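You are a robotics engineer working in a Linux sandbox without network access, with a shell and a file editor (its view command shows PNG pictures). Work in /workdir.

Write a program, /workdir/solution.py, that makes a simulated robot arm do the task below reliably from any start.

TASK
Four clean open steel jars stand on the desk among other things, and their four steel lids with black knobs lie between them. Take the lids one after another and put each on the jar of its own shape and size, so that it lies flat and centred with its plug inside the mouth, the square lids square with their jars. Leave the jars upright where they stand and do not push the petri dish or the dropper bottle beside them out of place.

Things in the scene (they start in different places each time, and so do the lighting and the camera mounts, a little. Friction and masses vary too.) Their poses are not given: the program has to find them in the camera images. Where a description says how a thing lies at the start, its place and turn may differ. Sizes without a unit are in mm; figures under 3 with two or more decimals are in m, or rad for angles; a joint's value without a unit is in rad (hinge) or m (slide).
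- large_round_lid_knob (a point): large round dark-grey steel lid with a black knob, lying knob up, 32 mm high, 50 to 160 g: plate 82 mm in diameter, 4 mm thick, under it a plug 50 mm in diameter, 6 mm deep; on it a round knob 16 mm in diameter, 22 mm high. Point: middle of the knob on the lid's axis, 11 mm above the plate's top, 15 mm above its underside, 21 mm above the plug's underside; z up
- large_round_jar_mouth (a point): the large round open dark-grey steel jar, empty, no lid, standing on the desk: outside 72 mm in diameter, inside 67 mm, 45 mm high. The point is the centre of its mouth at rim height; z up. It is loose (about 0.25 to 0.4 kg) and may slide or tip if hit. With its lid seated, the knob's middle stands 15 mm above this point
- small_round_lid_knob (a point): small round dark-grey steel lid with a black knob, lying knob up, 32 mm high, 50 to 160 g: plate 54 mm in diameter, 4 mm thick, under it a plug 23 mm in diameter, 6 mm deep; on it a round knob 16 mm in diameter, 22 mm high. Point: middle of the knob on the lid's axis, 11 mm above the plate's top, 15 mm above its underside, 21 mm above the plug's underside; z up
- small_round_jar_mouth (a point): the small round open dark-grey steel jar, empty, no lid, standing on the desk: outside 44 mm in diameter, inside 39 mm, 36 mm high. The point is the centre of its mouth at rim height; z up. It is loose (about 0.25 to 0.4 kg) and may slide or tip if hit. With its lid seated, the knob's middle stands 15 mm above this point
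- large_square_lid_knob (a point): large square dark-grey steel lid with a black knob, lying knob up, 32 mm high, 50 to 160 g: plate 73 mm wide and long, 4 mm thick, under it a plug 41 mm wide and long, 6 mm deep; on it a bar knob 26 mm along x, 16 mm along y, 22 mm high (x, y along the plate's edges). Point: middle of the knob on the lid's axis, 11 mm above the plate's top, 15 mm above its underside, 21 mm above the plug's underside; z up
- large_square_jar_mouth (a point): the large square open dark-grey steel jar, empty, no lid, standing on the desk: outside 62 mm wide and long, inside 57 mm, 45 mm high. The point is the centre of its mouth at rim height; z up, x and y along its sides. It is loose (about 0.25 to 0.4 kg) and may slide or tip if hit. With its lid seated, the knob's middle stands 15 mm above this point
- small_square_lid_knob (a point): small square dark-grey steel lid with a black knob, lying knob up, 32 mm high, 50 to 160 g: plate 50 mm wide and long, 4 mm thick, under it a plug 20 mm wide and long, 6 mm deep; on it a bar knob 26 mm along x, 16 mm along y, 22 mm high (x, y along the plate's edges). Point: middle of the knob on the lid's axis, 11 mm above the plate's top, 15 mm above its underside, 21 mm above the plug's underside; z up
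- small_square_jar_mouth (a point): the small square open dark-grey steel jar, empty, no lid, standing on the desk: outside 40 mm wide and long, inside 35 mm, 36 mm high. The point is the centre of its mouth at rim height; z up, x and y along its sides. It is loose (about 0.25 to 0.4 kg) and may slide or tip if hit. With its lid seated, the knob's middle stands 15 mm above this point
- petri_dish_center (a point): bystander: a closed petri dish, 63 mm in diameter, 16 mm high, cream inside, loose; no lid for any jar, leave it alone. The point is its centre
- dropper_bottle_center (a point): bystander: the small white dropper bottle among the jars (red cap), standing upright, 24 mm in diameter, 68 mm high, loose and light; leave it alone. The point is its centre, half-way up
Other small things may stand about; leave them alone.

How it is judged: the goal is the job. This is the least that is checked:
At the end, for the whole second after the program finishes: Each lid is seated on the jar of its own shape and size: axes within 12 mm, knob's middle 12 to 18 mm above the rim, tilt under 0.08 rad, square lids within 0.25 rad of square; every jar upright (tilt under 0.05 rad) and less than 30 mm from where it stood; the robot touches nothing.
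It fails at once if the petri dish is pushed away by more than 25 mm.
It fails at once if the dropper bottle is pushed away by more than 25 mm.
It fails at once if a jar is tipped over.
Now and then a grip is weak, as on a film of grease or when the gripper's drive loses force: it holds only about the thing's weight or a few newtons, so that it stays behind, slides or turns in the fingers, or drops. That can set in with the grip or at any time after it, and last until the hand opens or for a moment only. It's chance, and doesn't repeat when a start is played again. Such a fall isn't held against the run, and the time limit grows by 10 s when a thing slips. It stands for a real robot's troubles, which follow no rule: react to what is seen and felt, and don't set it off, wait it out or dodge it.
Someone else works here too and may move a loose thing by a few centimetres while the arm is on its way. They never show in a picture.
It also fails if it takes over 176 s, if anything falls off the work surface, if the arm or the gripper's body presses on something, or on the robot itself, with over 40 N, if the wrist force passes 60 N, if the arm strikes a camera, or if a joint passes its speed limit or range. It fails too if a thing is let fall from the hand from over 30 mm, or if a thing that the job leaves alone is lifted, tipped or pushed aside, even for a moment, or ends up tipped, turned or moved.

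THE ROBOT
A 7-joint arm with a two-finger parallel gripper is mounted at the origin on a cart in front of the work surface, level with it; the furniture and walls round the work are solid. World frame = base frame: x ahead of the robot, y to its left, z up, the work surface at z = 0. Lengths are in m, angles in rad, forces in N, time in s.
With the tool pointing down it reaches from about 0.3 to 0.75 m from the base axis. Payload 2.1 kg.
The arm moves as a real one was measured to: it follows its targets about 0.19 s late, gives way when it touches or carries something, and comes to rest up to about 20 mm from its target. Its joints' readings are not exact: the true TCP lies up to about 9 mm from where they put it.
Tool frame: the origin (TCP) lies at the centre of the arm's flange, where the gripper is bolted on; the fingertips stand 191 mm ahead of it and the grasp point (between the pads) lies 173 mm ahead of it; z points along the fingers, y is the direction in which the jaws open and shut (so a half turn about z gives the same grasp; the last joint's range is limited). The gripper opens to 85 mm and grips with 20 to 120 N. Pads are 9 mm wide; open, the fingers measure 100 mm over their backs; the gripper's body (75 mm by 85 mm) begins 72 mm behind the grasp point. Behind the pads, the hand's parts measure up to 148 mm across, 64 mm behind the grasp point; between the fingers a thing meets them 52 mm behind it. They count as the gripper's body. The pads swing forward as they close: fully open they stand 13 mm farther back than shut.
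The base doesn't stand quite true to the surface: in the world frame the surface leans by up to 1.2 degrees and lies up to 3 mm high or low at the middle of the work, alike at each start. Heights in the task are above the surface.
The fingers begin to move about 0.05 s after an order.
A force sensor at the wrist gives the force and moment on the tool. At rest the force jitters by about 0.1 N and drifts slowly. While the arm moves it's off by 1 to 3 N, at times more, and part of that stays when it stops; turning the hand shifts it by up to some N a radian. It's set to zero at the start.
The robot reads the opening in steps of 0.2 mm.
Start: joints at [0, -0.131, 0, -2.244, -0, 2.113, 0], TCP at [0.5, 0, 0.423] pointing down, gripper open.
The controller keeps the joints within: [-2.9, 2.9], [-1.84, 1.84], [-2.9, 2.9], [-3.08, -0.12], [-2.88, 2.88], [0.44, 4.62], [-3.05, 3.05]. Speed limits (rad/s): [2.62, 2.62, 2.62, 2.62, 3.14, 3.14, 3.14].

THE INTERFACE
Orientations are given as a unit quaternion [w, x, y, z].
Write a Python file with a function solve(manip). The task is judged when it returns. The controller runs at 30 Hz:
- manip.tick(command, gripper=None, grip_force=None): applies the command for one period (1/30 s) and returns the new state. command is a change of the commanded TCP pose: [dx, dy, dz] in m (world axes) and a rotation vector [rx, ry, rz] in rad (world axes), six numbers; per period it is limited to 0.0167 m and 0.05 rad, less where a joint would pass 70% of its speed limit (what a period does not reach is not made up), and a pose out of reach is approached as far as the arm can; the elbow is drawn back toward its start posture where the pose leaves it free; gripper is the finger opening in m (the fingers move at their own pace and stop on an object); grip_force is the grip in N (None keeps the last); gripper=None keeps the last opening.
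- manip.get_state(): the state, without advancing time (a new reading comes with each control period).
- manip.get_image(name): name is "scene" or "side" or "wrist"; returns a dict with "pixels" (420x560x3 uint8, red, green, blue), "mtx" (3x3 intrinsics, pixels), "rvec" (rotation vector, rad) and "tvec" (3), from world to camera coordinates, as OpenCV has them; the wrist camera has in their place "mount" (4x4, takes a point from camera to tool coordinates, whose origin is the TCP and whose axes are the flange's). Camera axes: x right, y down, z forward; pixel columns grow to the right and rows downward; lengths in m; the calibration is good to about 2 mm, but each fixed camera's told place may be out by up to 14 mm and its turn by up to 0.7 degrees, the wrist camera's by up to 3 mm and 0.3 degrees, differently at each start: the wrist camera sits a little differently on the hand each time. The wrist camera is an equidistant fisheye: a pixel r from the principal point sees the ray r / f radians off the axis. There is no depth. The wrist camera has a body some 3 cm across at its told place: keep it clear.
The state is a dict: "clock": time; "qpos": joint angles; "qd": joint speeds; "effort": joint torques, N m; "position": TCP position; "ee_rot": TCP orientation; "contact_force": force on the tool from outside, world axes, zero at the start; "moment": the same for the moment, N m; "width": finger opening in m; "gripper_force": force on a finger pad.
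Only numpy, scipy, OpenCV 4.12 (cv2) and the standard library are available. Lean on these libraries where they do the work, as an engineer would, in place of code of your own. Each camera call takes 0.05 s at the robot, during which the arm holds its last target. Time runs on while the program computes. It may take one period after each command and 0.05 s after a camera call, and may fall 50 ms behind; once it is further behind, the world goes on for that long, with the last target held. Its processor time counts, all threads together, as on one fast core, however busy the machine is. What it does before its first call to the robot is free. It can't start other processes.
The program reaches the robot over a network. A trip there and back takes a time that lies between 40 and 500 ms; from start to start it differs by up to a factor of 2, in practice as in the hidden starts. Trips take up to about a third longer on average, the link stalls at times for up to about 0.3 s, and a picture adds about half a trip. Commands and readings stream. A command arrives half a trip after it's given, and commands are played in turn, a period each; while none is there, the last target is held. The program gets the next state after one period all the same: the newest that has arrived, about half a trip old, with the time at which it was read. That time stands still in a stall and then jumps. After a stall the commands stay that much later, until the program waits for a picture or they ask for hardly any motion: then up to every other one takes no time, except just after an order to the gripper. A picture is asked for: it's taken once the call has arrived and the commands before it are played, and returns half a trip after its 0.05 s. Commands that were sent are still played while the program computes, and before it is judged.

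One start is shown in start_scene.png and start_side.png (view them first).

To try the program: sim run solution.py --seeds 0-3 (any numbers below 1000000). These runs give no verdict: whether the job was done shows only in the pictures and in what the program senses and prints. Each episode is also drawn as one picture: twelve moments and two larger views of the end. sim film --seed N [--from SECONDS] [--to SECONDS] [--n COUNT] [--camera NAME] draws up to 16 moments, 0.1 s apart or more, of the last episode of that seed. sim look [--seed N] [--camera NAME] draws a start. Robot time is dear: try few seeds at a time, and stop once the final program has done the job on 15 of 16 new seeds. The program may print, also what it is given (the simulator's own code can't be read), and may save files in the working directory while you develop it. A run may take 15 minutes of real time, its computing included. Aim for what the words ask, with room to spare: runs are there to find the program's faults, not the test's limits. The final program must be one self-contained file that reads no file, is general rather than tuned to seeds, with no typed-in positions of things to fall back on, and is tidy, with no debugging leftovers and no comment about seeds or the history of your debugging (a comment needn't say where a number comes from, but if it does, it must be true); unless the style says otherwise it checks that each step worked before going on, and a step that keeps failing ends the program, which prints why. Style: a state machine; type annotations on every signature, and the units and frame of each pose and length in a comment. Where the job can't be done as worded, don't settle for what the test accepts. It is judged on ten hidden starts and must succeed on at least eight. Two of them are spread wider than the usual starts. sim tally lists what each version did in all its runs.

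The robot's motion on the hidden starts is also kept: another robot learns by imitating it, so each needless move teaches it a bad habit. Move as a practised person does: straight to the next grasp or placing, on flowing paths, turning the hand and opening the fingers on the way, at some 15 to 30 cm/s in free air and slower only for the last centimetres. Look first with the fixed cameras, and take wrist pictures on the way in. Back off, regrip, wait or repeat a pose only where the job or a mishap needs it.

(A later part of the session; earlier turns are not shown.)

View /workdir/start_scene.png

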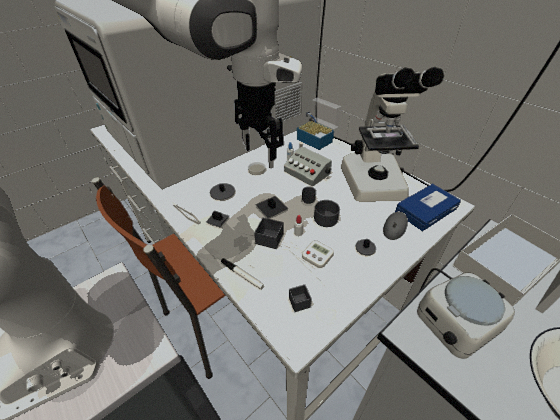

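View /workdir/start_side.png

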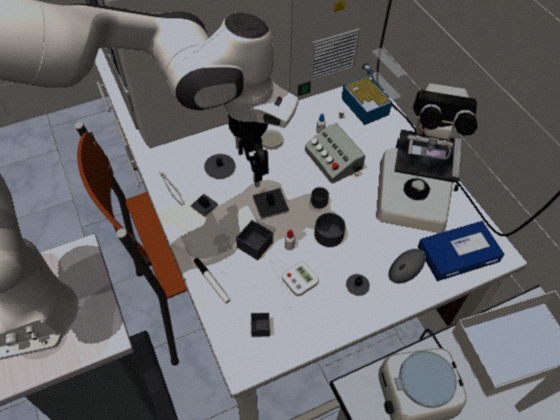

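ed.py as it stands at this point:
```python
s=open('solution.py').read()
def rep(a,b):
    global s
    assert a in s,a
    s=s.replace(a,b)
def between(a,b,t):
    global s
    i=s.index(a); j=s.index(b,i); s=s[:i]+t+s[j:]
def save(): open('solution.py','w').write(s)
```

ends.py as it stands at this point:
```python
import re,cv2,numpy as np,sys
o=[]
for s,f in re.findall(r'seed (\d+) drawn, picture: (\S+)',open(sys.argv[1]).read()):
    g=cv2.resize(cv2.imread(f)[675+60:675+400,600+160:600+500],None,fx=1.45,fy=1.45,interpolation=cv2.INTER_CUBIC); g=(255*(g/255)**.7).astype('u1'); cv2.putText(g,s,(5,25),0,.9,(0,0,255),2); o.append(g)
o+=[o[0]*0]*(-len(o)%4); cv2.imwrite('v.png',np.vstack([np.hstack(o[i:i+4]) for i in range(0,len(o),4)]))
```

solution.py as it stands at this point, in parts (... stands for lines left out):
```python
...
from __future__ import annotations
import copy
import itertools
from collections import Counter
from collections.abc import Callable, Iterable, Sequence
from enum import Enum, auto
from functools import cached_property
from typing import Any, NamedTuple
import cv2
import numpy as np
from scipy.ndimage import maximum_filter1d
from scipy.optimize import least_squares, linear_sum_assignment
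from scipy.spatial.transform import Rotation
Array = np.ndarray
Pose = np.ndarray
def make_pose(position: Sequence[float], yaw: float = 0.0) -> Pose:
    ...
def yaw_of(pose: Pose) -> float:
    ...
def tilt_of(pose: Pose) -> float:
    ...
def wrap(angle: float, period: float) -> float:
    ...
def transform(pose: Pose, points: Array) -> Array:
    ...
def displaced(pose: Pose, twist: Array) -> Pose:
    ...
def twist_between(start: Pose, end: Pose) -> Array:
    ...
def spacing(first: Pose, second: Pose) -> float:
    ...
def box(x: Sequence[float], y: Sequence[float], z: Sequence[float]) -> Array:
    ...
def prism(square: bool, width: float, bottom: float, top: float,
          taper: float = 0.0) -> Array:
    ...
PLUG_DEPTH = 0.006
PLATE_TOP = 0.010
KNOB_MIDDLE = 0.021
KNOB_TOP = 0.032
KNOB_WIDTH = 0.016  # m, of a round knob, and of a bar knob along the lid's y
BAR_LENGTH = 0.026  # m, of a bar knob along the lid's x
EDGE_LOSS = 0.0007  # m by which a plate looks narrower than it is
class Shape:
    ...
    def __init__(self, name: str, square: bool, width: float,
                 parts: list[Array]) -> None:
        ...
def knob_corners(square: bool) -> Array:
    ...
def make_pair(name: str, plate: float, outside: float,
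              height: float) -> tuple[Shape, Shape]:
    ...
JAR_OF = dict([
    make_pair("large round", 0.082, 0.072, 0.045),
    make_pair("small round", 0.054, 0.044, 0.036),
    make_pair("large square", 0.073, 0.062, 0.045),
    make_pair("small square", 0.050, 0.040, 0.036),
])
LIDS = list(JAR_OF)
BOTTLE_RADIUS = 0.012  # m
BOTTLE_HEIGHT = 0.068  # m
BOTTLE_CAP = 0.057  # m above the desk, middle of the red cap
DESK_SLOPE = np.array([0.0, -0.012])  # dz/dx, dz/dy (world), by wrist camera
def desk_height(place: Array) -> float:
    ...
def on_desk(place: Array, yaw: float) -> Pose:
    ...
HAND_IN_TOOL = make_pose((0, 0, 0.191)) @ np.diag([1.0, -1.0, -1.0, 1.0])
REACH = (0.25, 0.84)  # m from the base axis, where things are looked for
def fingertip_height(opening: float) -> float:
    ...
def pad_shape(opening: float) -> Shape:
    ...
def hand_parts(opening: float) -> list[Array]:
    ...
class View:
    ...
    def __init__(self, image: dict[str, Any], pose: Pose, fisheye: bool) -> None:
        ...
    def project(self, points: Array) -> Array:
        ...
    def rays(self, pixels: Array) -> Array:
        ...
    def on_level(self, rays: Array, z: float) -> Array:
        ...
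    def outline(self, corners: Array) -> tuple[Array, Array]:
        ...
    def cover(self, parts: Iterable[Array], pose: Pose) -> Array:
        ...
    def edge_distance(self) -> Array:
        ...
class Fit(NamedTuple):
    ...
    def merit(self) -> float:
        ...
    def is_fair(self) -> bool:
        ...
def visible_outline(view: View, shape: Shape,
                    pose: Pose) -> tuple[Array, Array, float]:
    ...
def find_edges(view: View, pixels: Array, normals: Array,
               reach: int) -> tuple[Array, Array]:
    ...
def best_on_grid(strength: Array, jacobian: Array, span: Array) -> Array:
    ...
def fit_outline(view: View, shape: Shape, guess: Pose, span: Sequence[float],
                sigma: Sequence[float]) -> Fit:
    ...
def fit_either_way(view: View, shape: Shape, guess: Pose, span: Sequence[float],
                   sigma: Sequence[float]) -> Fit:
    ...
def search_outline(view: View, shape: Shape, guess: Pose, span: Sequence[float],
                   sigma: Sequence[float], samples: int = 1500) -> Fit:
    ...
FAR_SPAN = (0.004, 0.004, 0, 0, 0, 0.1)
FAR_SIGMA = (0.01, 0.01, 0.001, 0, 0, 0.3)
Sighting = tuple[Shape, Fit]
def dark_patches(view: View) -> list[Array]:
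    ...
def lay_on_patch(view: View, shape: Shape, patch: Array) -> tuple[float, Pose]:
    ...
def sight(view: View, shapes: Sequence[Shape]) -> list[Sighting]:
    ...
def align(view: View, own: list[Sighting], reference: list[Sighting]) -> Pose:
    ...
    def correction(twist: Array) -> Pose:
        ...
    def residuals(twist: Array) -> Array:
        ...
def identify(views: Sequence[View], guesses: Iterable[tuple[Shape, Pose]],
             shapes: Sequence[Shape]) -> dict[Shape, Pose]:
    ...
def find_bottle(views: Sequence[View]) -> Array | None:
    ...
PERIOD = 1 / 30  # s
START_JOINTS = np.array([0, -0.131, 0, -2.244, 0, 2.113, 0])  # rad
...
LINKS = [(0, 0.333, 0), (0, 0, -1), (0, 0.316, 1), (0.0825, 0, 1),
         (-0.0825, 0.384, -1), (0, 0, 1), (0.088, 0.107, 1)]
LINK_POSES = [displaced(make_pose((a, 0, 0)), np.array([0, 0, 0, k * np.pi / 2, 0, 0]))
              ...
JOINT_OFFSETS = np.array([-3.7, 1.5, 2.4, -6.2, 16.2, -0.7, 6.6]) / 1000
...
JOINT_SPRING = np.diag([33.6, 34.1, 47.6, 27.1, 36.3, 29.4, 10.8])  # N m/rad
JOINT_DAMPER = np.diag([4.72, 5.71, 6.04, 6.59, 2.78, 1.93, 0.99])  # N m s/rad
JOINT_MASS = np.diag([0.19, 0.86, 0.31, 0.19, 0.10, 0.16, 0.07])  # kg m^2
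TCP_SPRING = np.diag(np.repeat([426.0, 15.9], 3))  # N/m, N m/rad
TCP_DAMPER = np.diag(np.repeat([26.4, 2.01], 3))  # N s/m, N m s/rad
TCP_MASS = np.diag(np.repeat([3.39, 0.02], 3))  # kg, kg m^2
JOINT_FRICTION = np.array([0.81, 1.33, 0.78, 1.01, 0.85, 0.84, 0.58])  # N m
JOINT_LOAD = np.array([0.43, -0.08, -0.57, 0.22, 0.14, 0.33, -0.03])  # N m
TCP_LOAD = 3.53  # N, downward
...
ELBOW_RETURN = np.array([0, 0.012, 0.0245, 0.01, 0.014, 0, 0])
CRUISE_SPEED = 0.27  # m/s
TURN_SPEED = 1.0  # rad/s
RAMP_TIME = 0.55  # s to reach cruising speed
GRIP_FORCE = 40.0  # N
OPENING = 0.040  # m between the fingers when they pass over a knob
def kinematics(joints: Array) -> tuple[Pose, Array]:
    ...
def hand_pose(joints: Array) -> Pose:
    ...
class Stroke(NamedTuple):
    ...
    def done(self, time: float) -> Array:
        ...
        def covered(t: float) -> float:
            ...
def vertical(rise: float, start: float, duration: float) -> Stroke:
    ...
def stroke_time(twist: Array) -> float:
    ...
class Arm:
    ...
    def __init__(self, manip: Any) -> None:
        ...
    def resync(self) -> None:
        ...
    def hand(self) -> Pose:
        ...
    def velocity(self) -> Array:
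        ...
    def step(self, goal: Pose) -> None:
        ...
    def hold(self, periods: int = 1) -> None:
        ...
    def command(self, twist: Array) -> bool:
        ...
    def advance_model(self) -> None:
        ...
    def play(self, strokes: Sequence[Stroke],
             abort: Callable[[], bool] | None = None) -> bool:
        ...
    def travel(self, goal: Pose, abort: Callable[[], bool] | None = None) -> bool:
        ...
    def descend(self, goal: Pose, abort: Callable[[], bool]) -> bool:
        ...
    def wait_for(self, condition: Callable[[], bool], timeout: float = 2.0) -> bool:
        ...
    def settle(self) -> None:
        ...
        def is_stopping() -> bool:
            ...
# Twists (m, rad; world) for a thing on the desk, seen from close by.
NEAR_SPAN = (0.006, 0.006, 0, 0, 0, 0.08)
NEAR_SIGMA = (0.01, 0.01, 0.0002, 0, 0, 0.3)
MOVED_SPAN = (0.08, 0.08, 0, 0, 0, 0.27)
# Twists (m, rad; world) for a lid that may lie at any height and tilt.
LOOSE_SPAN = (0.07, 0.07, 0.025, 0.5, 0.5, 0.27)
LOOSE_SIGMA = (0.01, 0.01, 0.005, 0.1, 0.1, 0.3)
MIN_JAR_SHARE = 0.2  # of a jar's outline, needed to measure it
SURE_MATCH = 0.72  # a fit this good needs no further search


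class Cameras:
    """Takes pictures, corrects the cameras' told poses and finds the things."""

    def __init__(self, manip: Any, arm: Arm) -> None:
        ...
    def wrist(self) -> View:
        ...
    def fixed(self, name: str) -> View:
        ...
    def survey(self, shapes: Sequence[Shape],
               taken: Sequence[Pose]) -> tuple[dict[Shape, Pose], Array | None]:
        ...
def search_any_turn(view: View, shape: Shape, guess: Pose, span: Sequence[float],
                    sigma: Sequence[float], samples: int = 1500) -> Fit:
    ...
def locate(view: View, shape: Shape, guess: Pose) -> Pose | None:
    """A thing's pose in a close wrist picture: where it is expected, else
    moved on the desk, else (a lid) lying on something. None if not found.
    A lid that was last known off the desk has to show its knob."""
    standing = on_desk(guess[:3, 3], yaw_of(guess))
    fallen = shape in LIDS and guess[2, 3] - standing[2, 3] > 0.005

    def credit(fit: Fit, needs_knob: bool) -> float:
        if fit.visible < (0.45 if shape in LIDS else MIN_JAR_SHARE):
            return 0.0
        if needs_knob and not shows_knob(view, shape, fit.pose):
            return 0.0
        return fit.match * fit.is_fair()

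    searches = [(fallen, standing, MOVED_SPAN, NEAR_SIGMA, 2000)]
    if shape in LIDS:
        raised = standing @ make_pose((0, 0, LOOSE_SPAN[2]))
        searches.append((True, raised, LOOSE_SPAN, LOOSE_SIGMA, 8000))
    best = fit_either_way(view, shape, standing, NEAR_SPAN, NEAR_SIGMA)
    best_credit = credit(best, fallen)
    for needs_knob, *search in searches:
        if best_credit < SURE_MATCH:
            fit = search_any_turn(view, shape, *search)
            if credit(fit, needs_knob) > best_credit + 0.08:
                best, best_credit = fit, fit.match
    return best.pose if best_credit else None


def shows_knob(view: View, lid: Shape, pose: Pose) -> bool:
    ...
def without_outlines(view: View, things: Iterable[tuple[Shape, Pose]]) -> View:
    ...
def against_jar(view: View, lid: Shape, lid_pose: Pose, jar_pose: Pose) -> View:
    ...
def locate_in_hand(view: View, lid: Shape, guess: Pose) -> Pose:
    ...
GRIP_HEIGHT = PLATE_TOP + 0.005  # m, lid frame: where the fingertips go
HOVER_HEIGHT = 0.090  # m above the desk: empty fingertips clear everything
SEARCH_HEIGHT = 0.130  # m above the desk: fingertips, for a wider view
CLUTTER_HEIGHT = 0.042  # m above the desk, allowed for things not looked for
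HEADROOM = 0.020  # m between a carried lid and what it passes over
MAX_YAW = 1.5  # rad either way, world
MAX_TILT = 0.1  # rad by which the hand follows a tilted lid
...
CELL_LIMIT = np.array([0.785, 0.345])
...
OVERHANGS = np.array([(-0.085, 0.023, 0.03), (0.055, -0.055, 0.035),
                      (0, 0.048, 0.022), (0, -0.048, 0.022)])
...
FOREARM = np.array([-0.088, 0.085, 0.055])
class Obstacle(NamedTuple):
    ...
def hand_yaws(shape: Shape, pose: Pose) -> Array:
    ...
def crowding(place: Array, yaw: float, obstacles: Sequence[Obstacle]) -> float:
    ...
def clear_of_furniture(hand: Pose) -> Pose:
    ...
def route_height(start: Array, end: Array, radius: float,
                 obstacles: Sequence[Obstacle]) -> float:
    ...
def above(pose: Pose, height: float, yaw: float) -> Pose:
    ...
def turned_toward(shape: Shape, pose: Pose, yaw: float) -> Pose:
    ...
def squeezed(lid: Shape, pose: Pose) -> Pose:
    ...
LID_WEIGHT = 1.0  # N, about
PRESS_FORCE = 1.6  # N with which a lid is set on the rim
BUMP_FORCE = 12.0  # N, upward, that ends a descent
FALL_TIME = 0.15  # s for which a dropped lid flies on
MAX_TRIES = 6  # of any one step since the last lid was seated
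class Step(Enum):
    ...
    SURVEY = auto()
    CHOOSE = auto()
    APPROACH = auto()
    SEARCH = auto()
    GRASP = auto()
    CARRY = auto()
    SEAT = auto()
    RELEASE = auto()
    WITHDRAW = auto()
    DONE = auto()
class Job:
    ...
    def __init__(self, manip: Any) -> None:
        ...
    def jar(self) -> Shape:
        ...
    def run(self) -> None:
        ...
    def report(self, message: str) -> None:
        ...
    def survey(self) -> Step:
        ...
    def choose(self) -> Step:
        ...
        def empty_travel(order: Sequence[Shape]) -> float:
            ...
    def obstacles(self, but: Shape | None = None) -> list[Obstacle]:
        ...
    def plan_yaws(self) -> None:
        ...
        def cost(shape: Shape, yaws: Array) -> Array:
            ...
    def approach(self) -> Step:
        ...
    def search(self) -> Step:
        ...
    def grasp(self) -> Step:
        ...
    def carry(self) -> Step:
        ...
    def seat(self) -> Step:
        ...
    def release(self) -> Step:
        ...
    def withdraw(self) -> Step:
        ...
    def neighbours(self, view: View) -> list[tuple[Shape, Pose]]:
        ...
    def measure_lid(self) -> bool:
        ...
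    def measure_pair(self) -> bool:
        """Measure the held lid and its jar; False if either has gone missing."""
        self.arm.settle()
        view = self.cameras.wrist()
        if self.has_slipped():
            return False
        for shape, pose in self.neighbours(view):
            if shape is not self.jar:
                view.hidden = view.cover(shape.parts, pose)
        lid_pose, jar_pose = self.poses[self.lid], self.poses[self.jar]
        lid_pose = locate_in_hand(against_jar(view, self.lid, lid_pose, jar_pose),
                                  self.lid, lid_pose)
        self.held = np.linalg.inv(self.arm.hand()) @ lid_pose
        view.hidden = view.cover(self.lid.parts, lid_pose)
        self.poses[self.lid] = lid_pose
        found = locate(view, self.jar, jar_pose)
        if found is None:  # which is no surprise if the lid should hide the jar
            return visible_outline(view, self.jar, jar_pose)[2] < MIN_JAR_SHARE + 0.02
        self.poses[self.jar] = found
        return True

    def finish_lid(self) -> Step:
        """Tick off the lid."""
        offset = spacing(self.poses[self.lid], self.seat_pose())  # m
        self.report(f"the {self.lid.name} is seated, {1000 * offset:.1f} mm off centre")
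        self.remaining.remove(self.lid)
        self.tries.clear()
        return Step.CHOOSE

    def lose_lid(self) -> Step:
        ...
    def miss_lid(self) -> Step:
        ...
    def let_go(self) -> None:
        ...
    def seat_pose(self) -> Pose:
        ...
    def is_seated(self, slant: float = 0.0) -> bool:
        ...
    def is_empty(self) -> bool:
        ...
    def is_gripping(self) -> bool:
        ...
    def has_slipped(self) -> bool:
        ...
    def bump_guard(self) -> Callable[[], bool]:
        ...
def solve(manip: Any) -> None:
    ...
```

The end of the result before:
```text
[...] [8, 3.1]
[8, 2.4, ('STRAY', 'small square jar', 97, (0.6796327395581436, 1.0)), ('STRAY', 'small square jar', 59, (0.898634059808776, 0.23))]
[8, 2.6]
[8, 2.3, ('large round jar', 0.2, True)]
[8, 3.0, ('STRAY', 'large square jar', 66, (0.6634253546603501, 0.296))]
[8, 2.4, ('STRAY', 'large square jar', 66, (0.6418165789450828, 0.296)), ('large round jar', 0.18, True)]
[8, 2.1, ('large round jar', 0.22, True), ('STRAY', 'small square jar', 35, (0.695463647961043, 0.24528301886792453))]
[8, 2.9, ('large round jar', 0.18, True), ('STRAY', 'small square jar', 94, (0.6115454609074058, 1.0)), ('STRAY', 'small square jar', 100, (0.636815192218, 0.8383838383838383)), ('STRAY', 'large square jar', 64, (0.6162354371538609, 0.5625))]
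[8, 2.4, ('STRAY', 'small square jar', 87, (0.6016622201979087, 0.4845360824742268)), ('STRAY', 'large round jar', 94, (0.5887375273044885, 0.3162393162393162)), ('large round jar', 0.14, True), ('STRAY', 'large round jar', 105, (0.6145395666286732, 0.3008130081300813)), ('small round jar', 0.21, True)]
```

```bash
cd /workdir; python3 - <<'E'
from ed import *
rep("        if fit.visible < (0.45 if shape in LIDS else MIN_JAR_SHARE):","        if shape in LIDS and fit.visible < 0.45:")
rep("MIN_JAR_SHARE = 0.2 ","MIN_JAR_SHARE = 0.22 ")
between("        found = locate(view, self.jar","    def finish_lid",'''        if visible_outline(view, self.jar, jar_pose)[2] < MIN_JAR_SHARE:
            return True  # the lid covers the jar, so its last pose stands
        found = locate(view, self.jar, jar_pose)
        if found is not None:
            self.poses[self.jar] = found
        return found is not None

''')
rep('''    return best.pose if best_credit else None
''','''    # Part of a jar is easily mimicked, so one found elsewhere has to fit well.
    shift = spacing(best.pose, guess)  # m
    if shape not in LIDS and (shift > 0.055 or (shift > 0.01 and best.match < SURE_MATCH)):
        return None
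    return best.pose if best_credit else None
''')
save()
E
sim run solution.py --seeds 300-307 > f3.log; grep -v -E "drawn|printed" f3.log; python3 ends.py f3.log
```

View /workdir/v.png

```text
seed 300: ran (46.53 s, 0.68 s of it while the program computed)
  peaks (forces smoothed over 0.04 s; joint_speed as a share of its limit): {'wrist_N': 4.8, 'joint_speed': 0.43}; upsets: ['large_round_lid was moved 15 mm at 3.8 s']
      11.9 s  the small round lid is seated, 1.0 mm off centre
      22.2 s  the large square lid is seated, 0.3 mm off centre
      33.0 s  the small square lid is seated, 1.0 mm off centre
      35.6 s  the large round lid lies 14 mm from where it was
      43.4 s  the large round lid is seated, 0.9 mm off centre
      44.7 s  all four jars are closed
seed 301: ran (49.19 s, 0.87 s of it while the program computed)
  peaks (forces smoothed over 0.04 s; joint_speed as a share of its limit): {'wrist_N': 6.07, 'joint_speed': 0.42}; upsets: ['large_round_lid was moved 23 mm at 23.8 s']
      12.2 s  the small round lid is seated, 0.4 mm off centre
      22.1 s  the small square lid is seated, 1.8 mm off centre
      25.6 s  the large round lid lies 24 mm from where it was
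      34.2 s  the large round lid is seated, 1.6 mm off centre
      46.2 s  the large square lid is seated, 0.9 mm off centre
      47.4 s  all four jars are closed
seed 302: ran (50.49 s, 0.62 s of it while the program computed)
  peaks (forces smoothed over 0.04 s; joint_speed as a share of its limit): {'wrist_N': 9.44, 'joint_speed': 0.36}; upsets: ['large_round_lid was moved 35 mm at 3.6 s']
      11.7 s  the small square lid is seated, 1.1 mm off centre
      17.4 s  the large square lid slipped out of the fingers
      27.8 s  the large square lid is seated, 1.4 mm off centre
      30.6 s  the large round lid lies 34 mm from where it was
      37.8 s  the large round lid is seated, 0.8 mm off centre
      47.6 s  the small round lid is seated, 0.4 mm off centre
      48.8 s  all four jars are closed
seed 303: ran (53.23 s, 0.73 s of it while the program computed)
  peaks (forces smoothed over 0.04 s; joint_speed as a share of its limit): {'wrist_N': 4.3, 'joint_speed': 0.44}
       7.3 s  the large round lid slipped out of the fingers
      15.6 s  the large round lid is seated, 1.5 mm off centre
      25.9 s  the small square lid is seated, 0.6 mm off centre
      35.8 s  the large square lid is seated, 1.5 mm off centre
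      40.9 s  the small round lid slipped out of the fingers
      50.3 s  the small round lid is seated, 0.6 mm off centre
      51.5 s  all four jars are closed
seed 304: ran (53.09 s, 0.64 s of it while the program computed)
  peaks (forces smoothed over 0.04 s; joint_speed as a share of its limit): {'wrist_N': 8.98, 'joint_speed': 0.48}
      13.8 s  the large square lid is seated, 1.7 mm off centre
      19.8 s  the large round lid slipped out of the fingers
      28.9 s  the large round lid is seated, 1.4 mm off centre
      38.2 s  the small round lid is seated, 0.9 mm off centre
      50.2 s  the small square lid is seated, 1.7 mm off centre
      51.4 s  all four jars are closed
seed 305: ran (42.64 s, 0.75 s of it while the program computed)
  peaks (forces smoothed over 0.04 s; joint_speed as a share of its limit): {'wrist_N': 9.72, 'joint_speed': 0.44}; upsets: ['large_round_lid was moved 32 mm at 3.2 s']
      10.7 s  the large square lid is seated, 1.8 mm off centre
      20.8 s  the small square lid is seated, 1.0 mm off centre
      29.9 s  the small round lid is seated, 0.1 mm off centre
      32.9 s  the large round lid lies 31 mm from where it was
      39.9 s  the large round lid is seated, 0.1 mm off centre
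      41.0 s  all four jars are closed
seed 306: ran (43.59 s, 0.72 s of it while the program computed)
  peaks (forces smoothed over 0.04 s; joint_speed as a share of its limit): {'wrist_N': 8.46, 'joint_speed': 0.42}; upsets: ['large_round_lid was moved 31 mm at 3.7 s']
      11.3 s  the small round lid is seated, 0.8 mm off centre
      20.8 s  the small square lid is seated, 0.3 mm off centre
      24.0 s  the large round lid lies 32 mm from where it was
      31.5 s  the large round lid is seated, 1.5 mm off centre
      40.7 s  the large square lid is seated, 1.8 mm off centre
      41.9 s  all four jars are closed
seed 307: ran (40.47 s, 0.89 s of it while the program computed)
  peaks (forces smoothed over 0.04 s; joint_speed as a share of its limit): {'wrist_N': 7.79, 'joint_speed': 0.41}
      11.2 s  the large round lid is seated, 0.6 mm off centre
      20.6 s  the small round lid is seated, 2.1 mm off centre
      29.1 s  the small square lid is seated, 0.5 mm off centre
      37.8 s  the large square lid is seated, 2.1 mm off centre
      38.8 s  all four jars are closed
8 run
```

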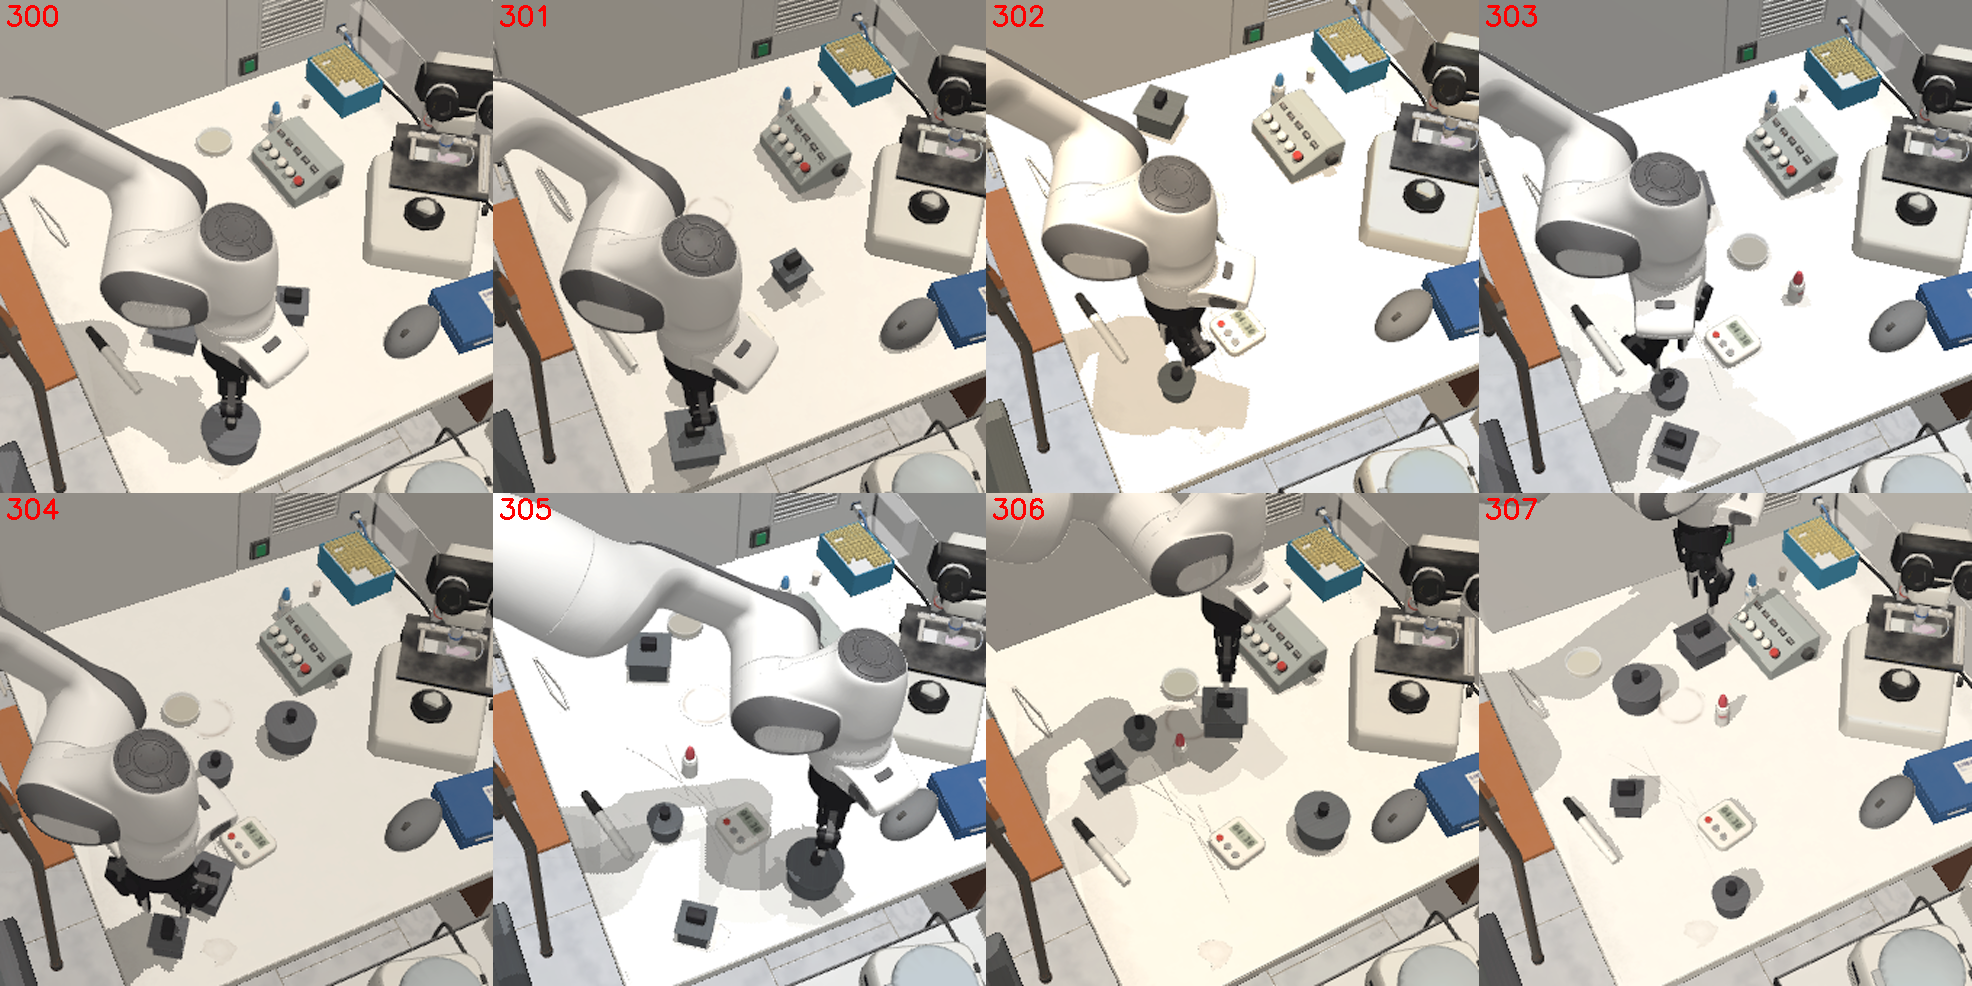

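```bash
cd /workdir; sim run solution.py --seeds 308-315 > f4.log; grep -v -E "drawn|printed" f4.log; python3 ends.py f4.log; sim tally | tail -12
python3 - <<'E'
import re,subprocess,cv2,numpy as np
o=[]
for s,t in re.findall(r'seed (\d+): ran \(([\d.]+)',open('f3.log').read()+open('f4.log').read()):
    r=subprocess.run(f'sim film --seed {s} --from {float(t)-.3:.1f} --to {float(t)-.1:.1f} --n 1 --camera scene',shell=True,capture_output=True,text=True).stdout
    g=cv2.imread(r.split()[-1]); h,w=g.shape[:2]; w=h*4//3
    g=cv2.resize(g[int(h*.33):int(h*.88),int(w*.3):int(w*.78)],(490,420),interpolation=cv2.INTER_CUBIC); g=(255*(g/255)**.7).astype('u1'); cv2.putText(g,s,(5,25),0,.9,(0,0,255),2); o.append(g)
o+=[o[0]*0]*(-len(o)%4); cv2.imwrite('v2.png',np.vstack([np.hstack(o[i:i+4]) for i in range(0,len(o),4)]))
E
```

View /workdir/v.png

View /workdir/v2.png

```text
seed 308: ran (46.0 s, 0.76 s of it while the program computed)
  peaks (forces smoothed over 0.04 s; joint_speed as a share of its limit): {'wrist_N': 8.31, 'joint_speed': 0.35}; upsets: ['large_round_lid was moved 21 mm at 9.0 s']
      12.4 s  the small round lid is seated, 0.8 mm off centre
      14.9 s  the large round lid lies 21 mm from where it was
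      22.2 s  the large round lid is seated, 0.8 mm off centre
      31.8 s  the large square lid is seated, 1.4 mm off centre
      43.1 s  the small square lid is seated, 0.7 mm off centre
      44.3 s  all four jars are closed
seed 309: ran (43.28 s, 0.7 s of it while the program computed)
  peaks (forces smoothed over 0.04 s; joint_speed as a share of its limit): {'wrist_N': 4.98, 'joint_speed': 0.38}
      11.7 s  the small square lid is seated, 2.1 mm off centre
      21.1 s  the large square lid is seated, 0.5 mm off centre
      30.8 s  the large round lid is seated, 0.7 mm off centre
      40.6 s  the small round lid is seated, 1.0 mm off centre
      41.6 s  all four jars are closed
seed 310: ran (45.92 s, 0.72 s of it while the program computed)
  peaks (forces smoothed over 0.04 s; joint_speed as a share of its limit): {'wrist_N': 9.79, 'joint_speed': 0.49}
      13.0 s  the large square lid is seated, 1.7 mm off centre
      22.8 s  the large round lid is seated, 0.3 mm off centre
      32.8 s  the small round lid is seated, 0.9 mm off centre
      43.0 s  the small square lid is seated, 0.2 mm off centre
      44.2 s  all four jars are closed
seed 311: ran (45.03 s, 0.66 s of it while the program computed)
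  peaks (forces smoothed over 0.04 s; joint_speed as a share of its limit): {'wrist_N': 8.98, 'joint_speed': 0.42}
      12.0 s  the small square lid is seated, 1.4 mm off centre
      21.6 s  the large round lid is seated, 0.5 mm off centre
      31.3 s  the large square lid is seated, 1.4 mm off centre
      42.2 s  the small round lid is seated, 1.3 mm off centre
      43.3 s  all four jars are closed
seed 312: ran (42.36 s, 0.66 s of it while the program computed)
  peaks (forces smoothed over 0.04 s; joint_speed as a share of its limit): {'wrist_N': 10.4, 'joint_speed': 0.45}; upsets: ['large_round_lid was moved 31 mm at 3.5 s']
       5.0 s  the large round lid lies 30 mm from where it was
      11.6 s  the large round lid is seated, 0.1 mm off centre
      21.0 s  the large square lid is seated, 0.3 mm off centre
      30.5 s  the small square lid is seated, 1.5 mm off centre
      39.6 s  the small round lid is seated, 0.9 mm off centre
      40.7 s  all four jars are closed
seed 313: ran (44.92 s, 0.77 s of it while the program computed)
  peaks (forces smoothed over 0.04 s; joint_speed as a share of its limit): {'wrist_N': 3.54, 'joint_speed': 0.45}; upsets: ['large_round_lid was moved 16 mm at 2.9 s']
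      10.8 s  the large square lid is seated, 2.0 mm off centre
      19.1 s  the small round lid is seated, 0.6 mm off centre
      21.7 s  the large round lid lies 16 mm from where it was
      28.2 s  the large round lid is seated, 0.7 mm off centre
      33.7 s  the small square lid slipped out of the fingers
      42.3 s  the small square lid is seated, 0.8 mm off centre
      43.3 s  all four jars are closed
seed 314: ran (39.05 s, 0.64 s of it while the program computed)
  peaks (forces smoothed over 0.04 s; joint_speed as a share of its limit): {'wrist_N': 10.8, 'joint_speed': 0.42}; upsets: ['large_round_lid was moved 18 mm at 2.8 s']
       9.9 s  the small square lid is seated, 0.3 mm off centre
      18.8 s  the small round lid is seated, 0.9 mm off centre
      21.2 s  the large round lid lies 19 mm from where it was
      27.8 s  the large round lid is seated, 0.4 mm off centre
      36.4 s  the large square lid is seated, 1.4 mm off centre
      37.4 s  all four jars are closed
seed 315: ran (46.12 s, 0.69 s of it while the program computed)
  peaks (forces smoothed over 0.04 s; joint_speed as a share of its limit): {'wrist_N': 8.33, 'joint_speed': 0.48}
      12.2 s  the large round lid is seated, 0.5 mm off centre
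      22.5 s  the small round lid is seated, 1.8 mm off centre
      33.1 s  the large square lid is seated, 1.1 mm off centre
      43.2 s  the small square lid is seated, 0.5 mm off centre
      44.4 s  all four jars are closed
8 run
version 4, probe3.py: 12 runs, on seeds 8-19; peak wrist force 0 N, highest fall 0 mm, largest shift of a thing to be left alone 0 mm
version 5, dev.py: 2 runs, on seeds 0-1; peak wrist force 8 N, highest fall 0 mm, largest shift of a thing to be left alone 0 mm
version 6, dev.py: 4 runs, on seeds 1-4; peak wrist force 9 N, highest fall 0 mm, largest shift of a thing to be left alone 0 mm
version 7, dev.py: 8 runs, on seeds 1-8; peak wrist force 8 N, highest fall 0 mm, largest shift of a thing to be left alone 0 mm
version 8, dev.py: 4 runs, on seeds 9-12; peak wrist force 25 N, highest fall 76 mm, largest shift of a thing to be left alone 121 mm
version 9, dev.py: 4 runs, on seeds 9-12; peak wrist force 14 N, highest fall 70 mm, largest shift of a thing to be left alone 3 mm
version 10, solution.py: 8 runs, on seeds 100-107; peak wrist force 14 N, highest fall 4 mm, largest shift of a thing to be left alone 1 mm
version 11, dev.py: 1 runs, on seeds 106; peak wrist force 5 N, highest fall 0 mm, largest shift of a thing to be left alone 0 mm
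version 12, dev.py: 2 runs, on seeds 101,106; peak wrist force 10 N, highest fall 0 mm, largest shift of a thing to be left alone 0 mm
version 13, solution.py: 8 runs, on seeds 200-207; peak wrist force 12 N, highest fall 0 mm, largest shift of a thing to be left alone 0 mm
version 14, dev.py: 2 runs, on seeds 206-207; peak wrist force 12 N, highest fall 0 mm, largest shift of a thing to be left alone 0 mm
version 15, solution.py as it stands: 16 runs, on seeds 300-315; peak wrist force 11 N, highest fall 0 mm, largest shift of a thing to be left alone 0 mm
```

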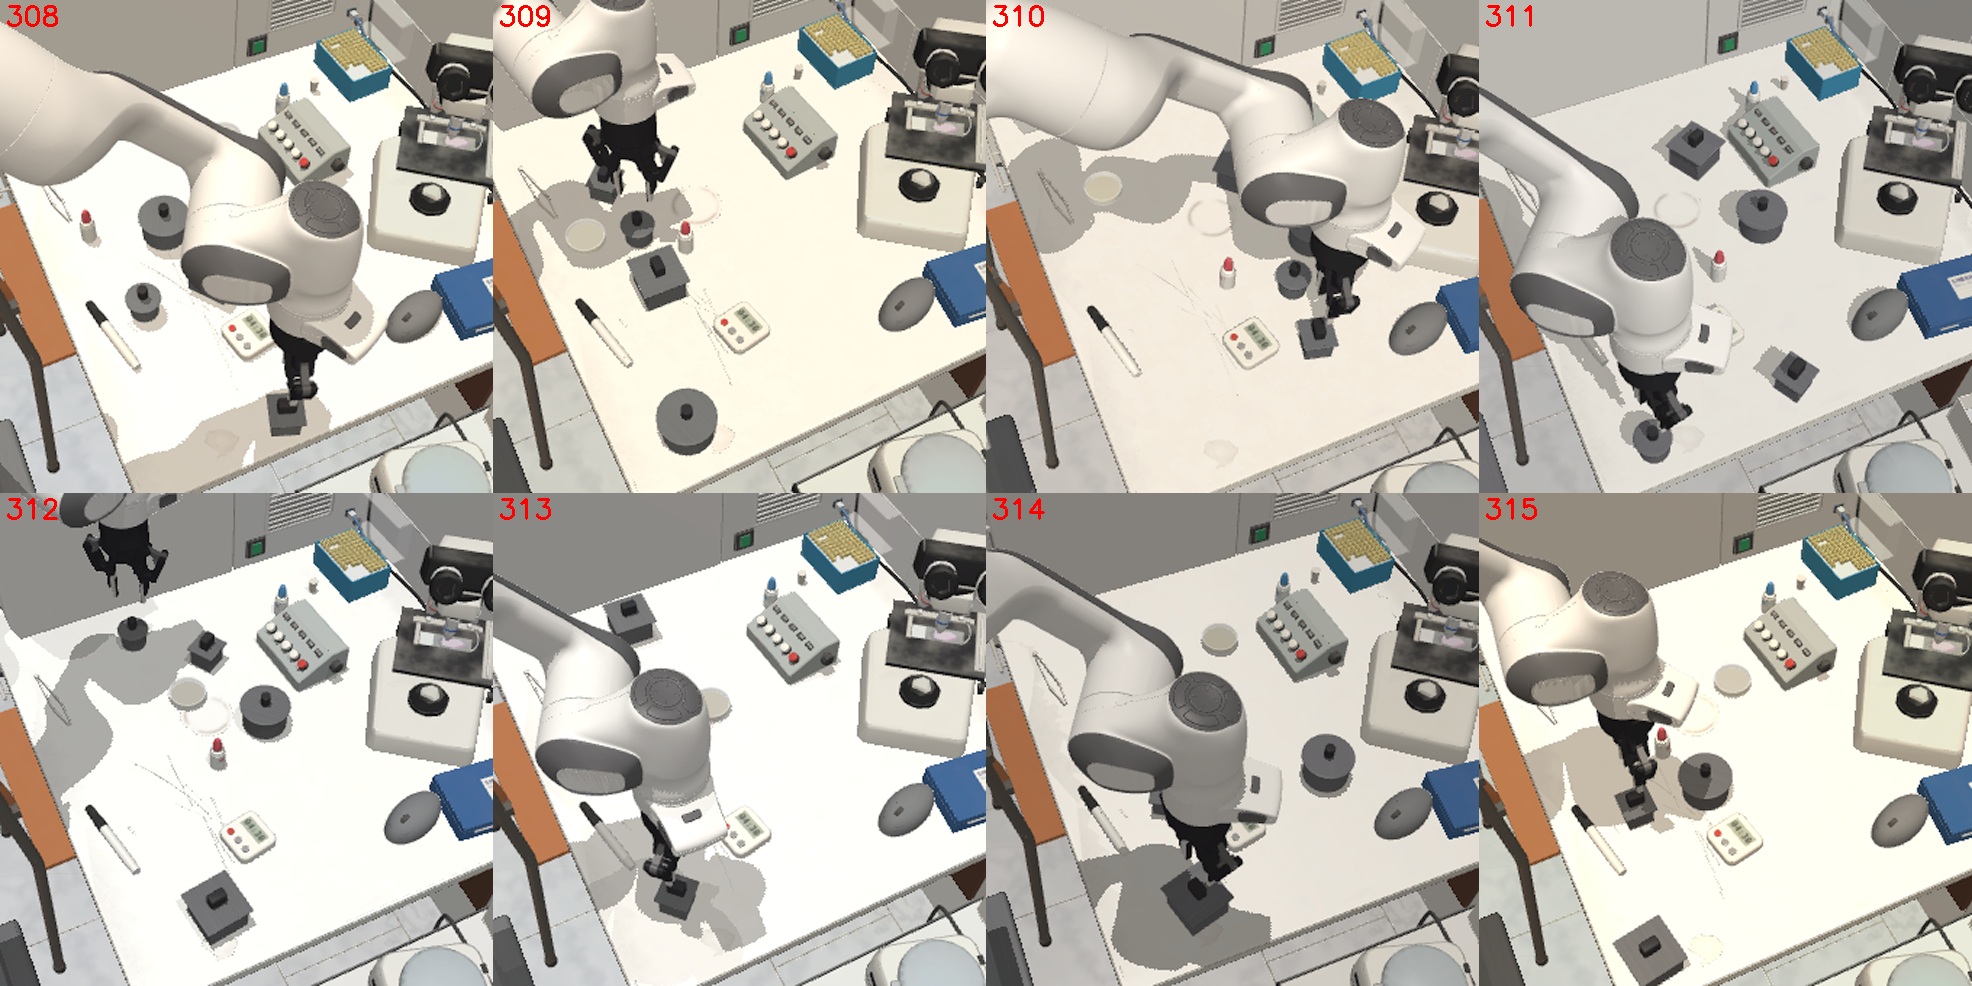

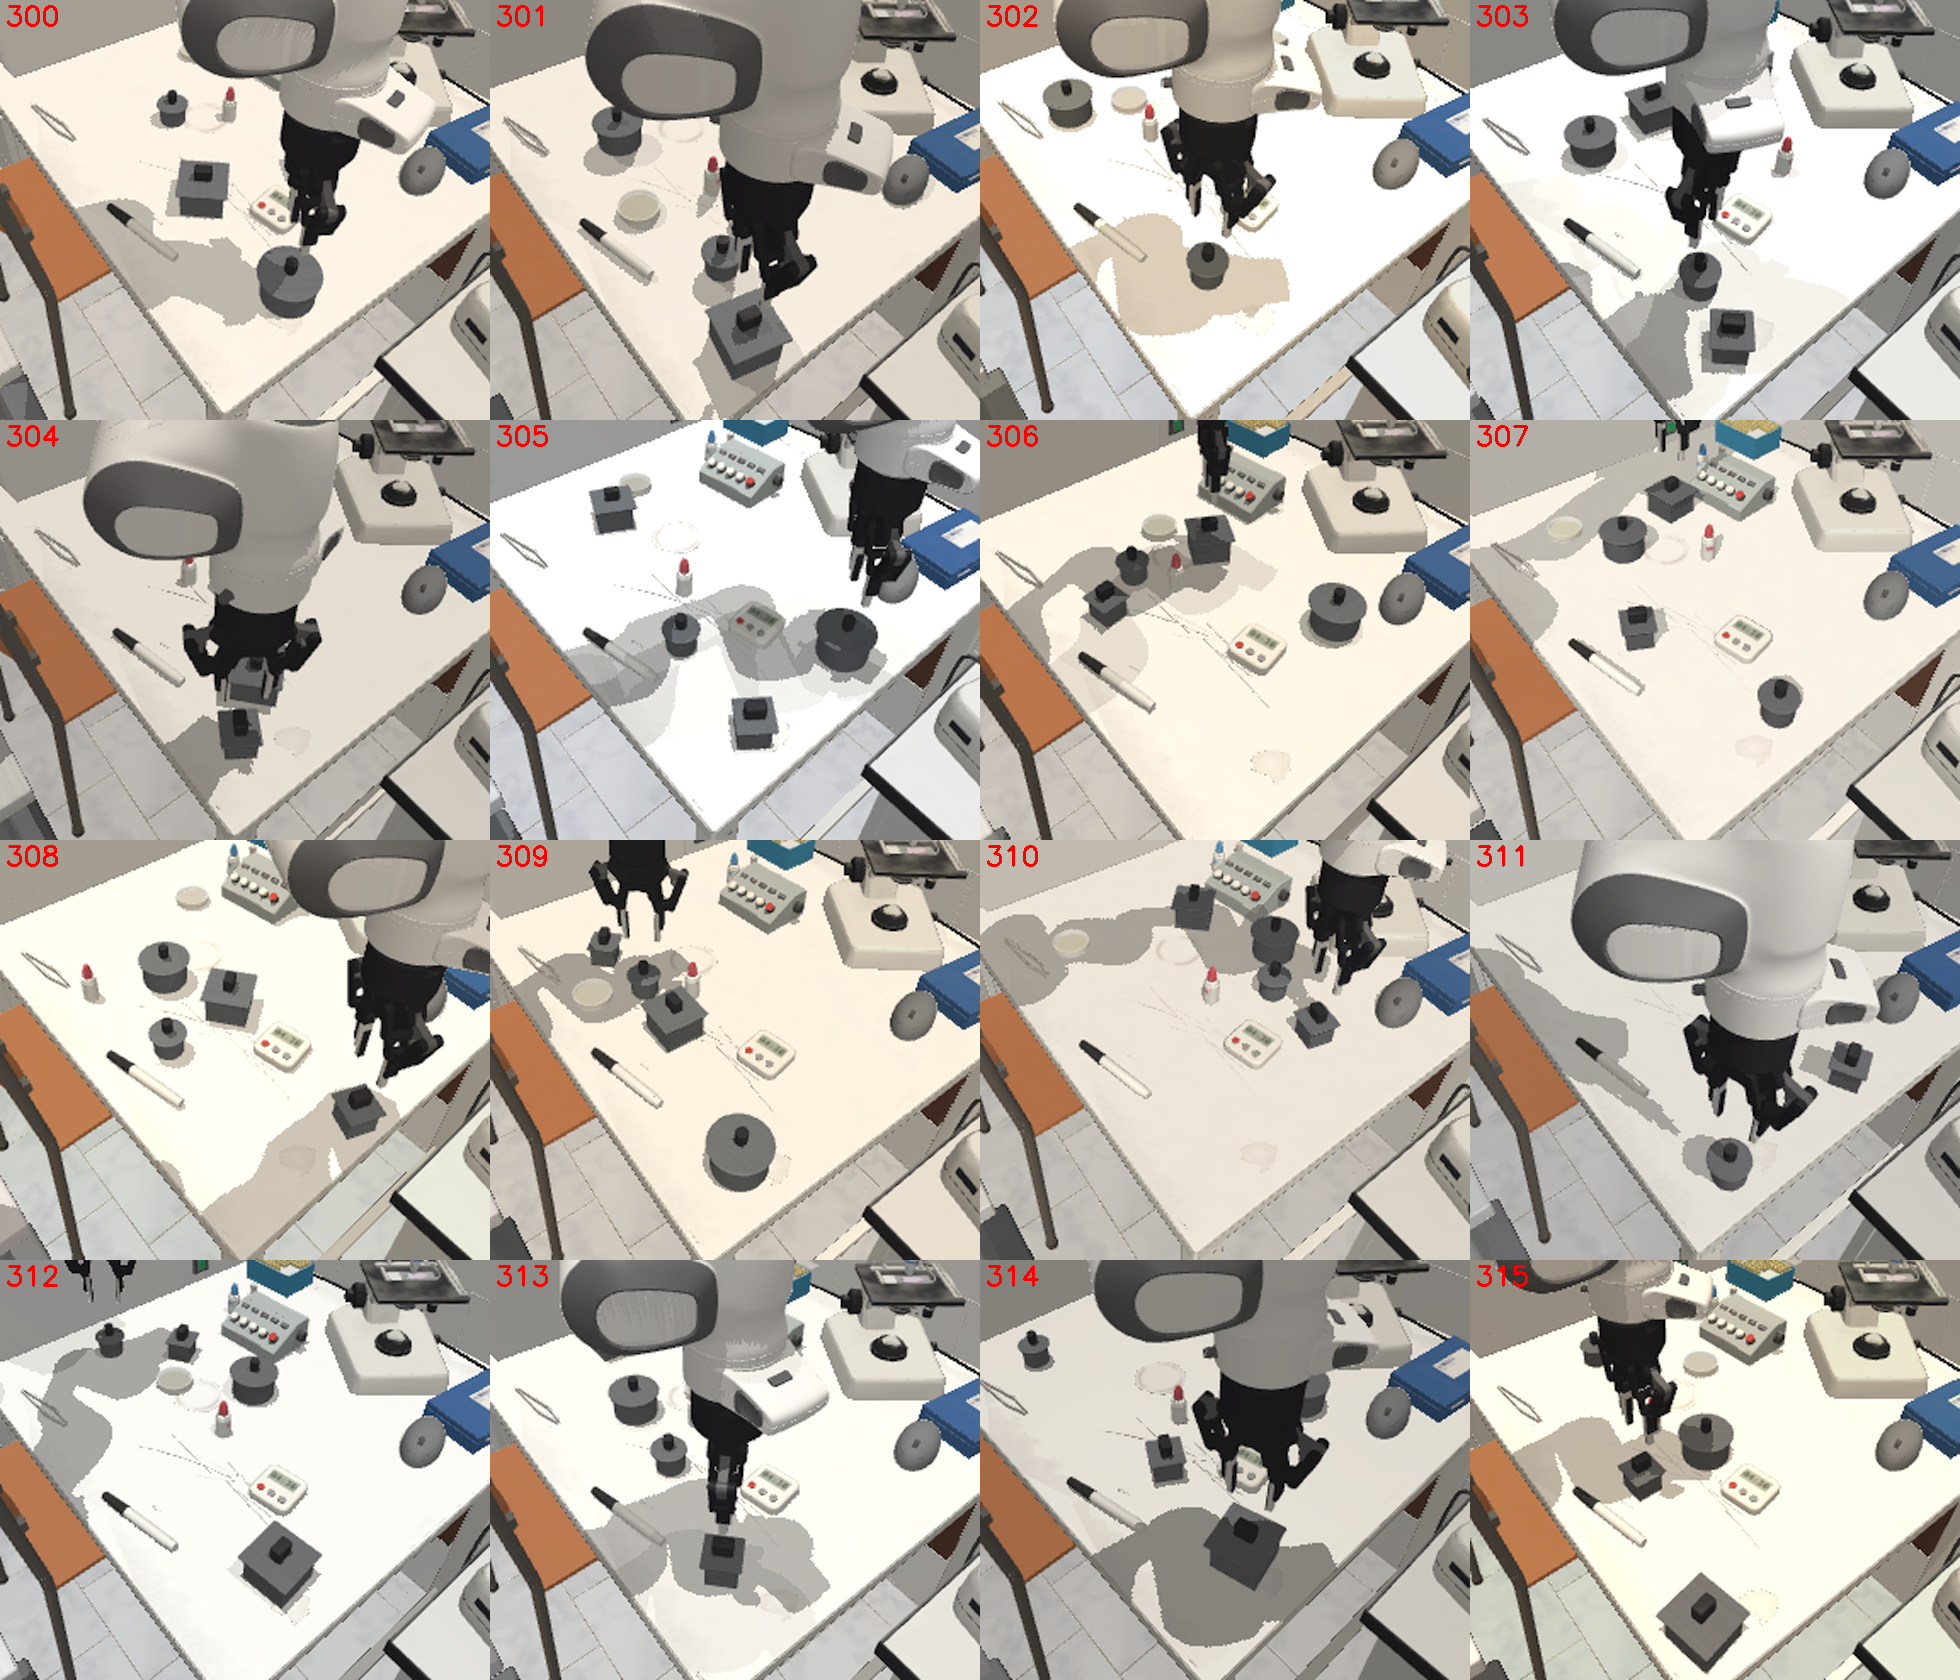

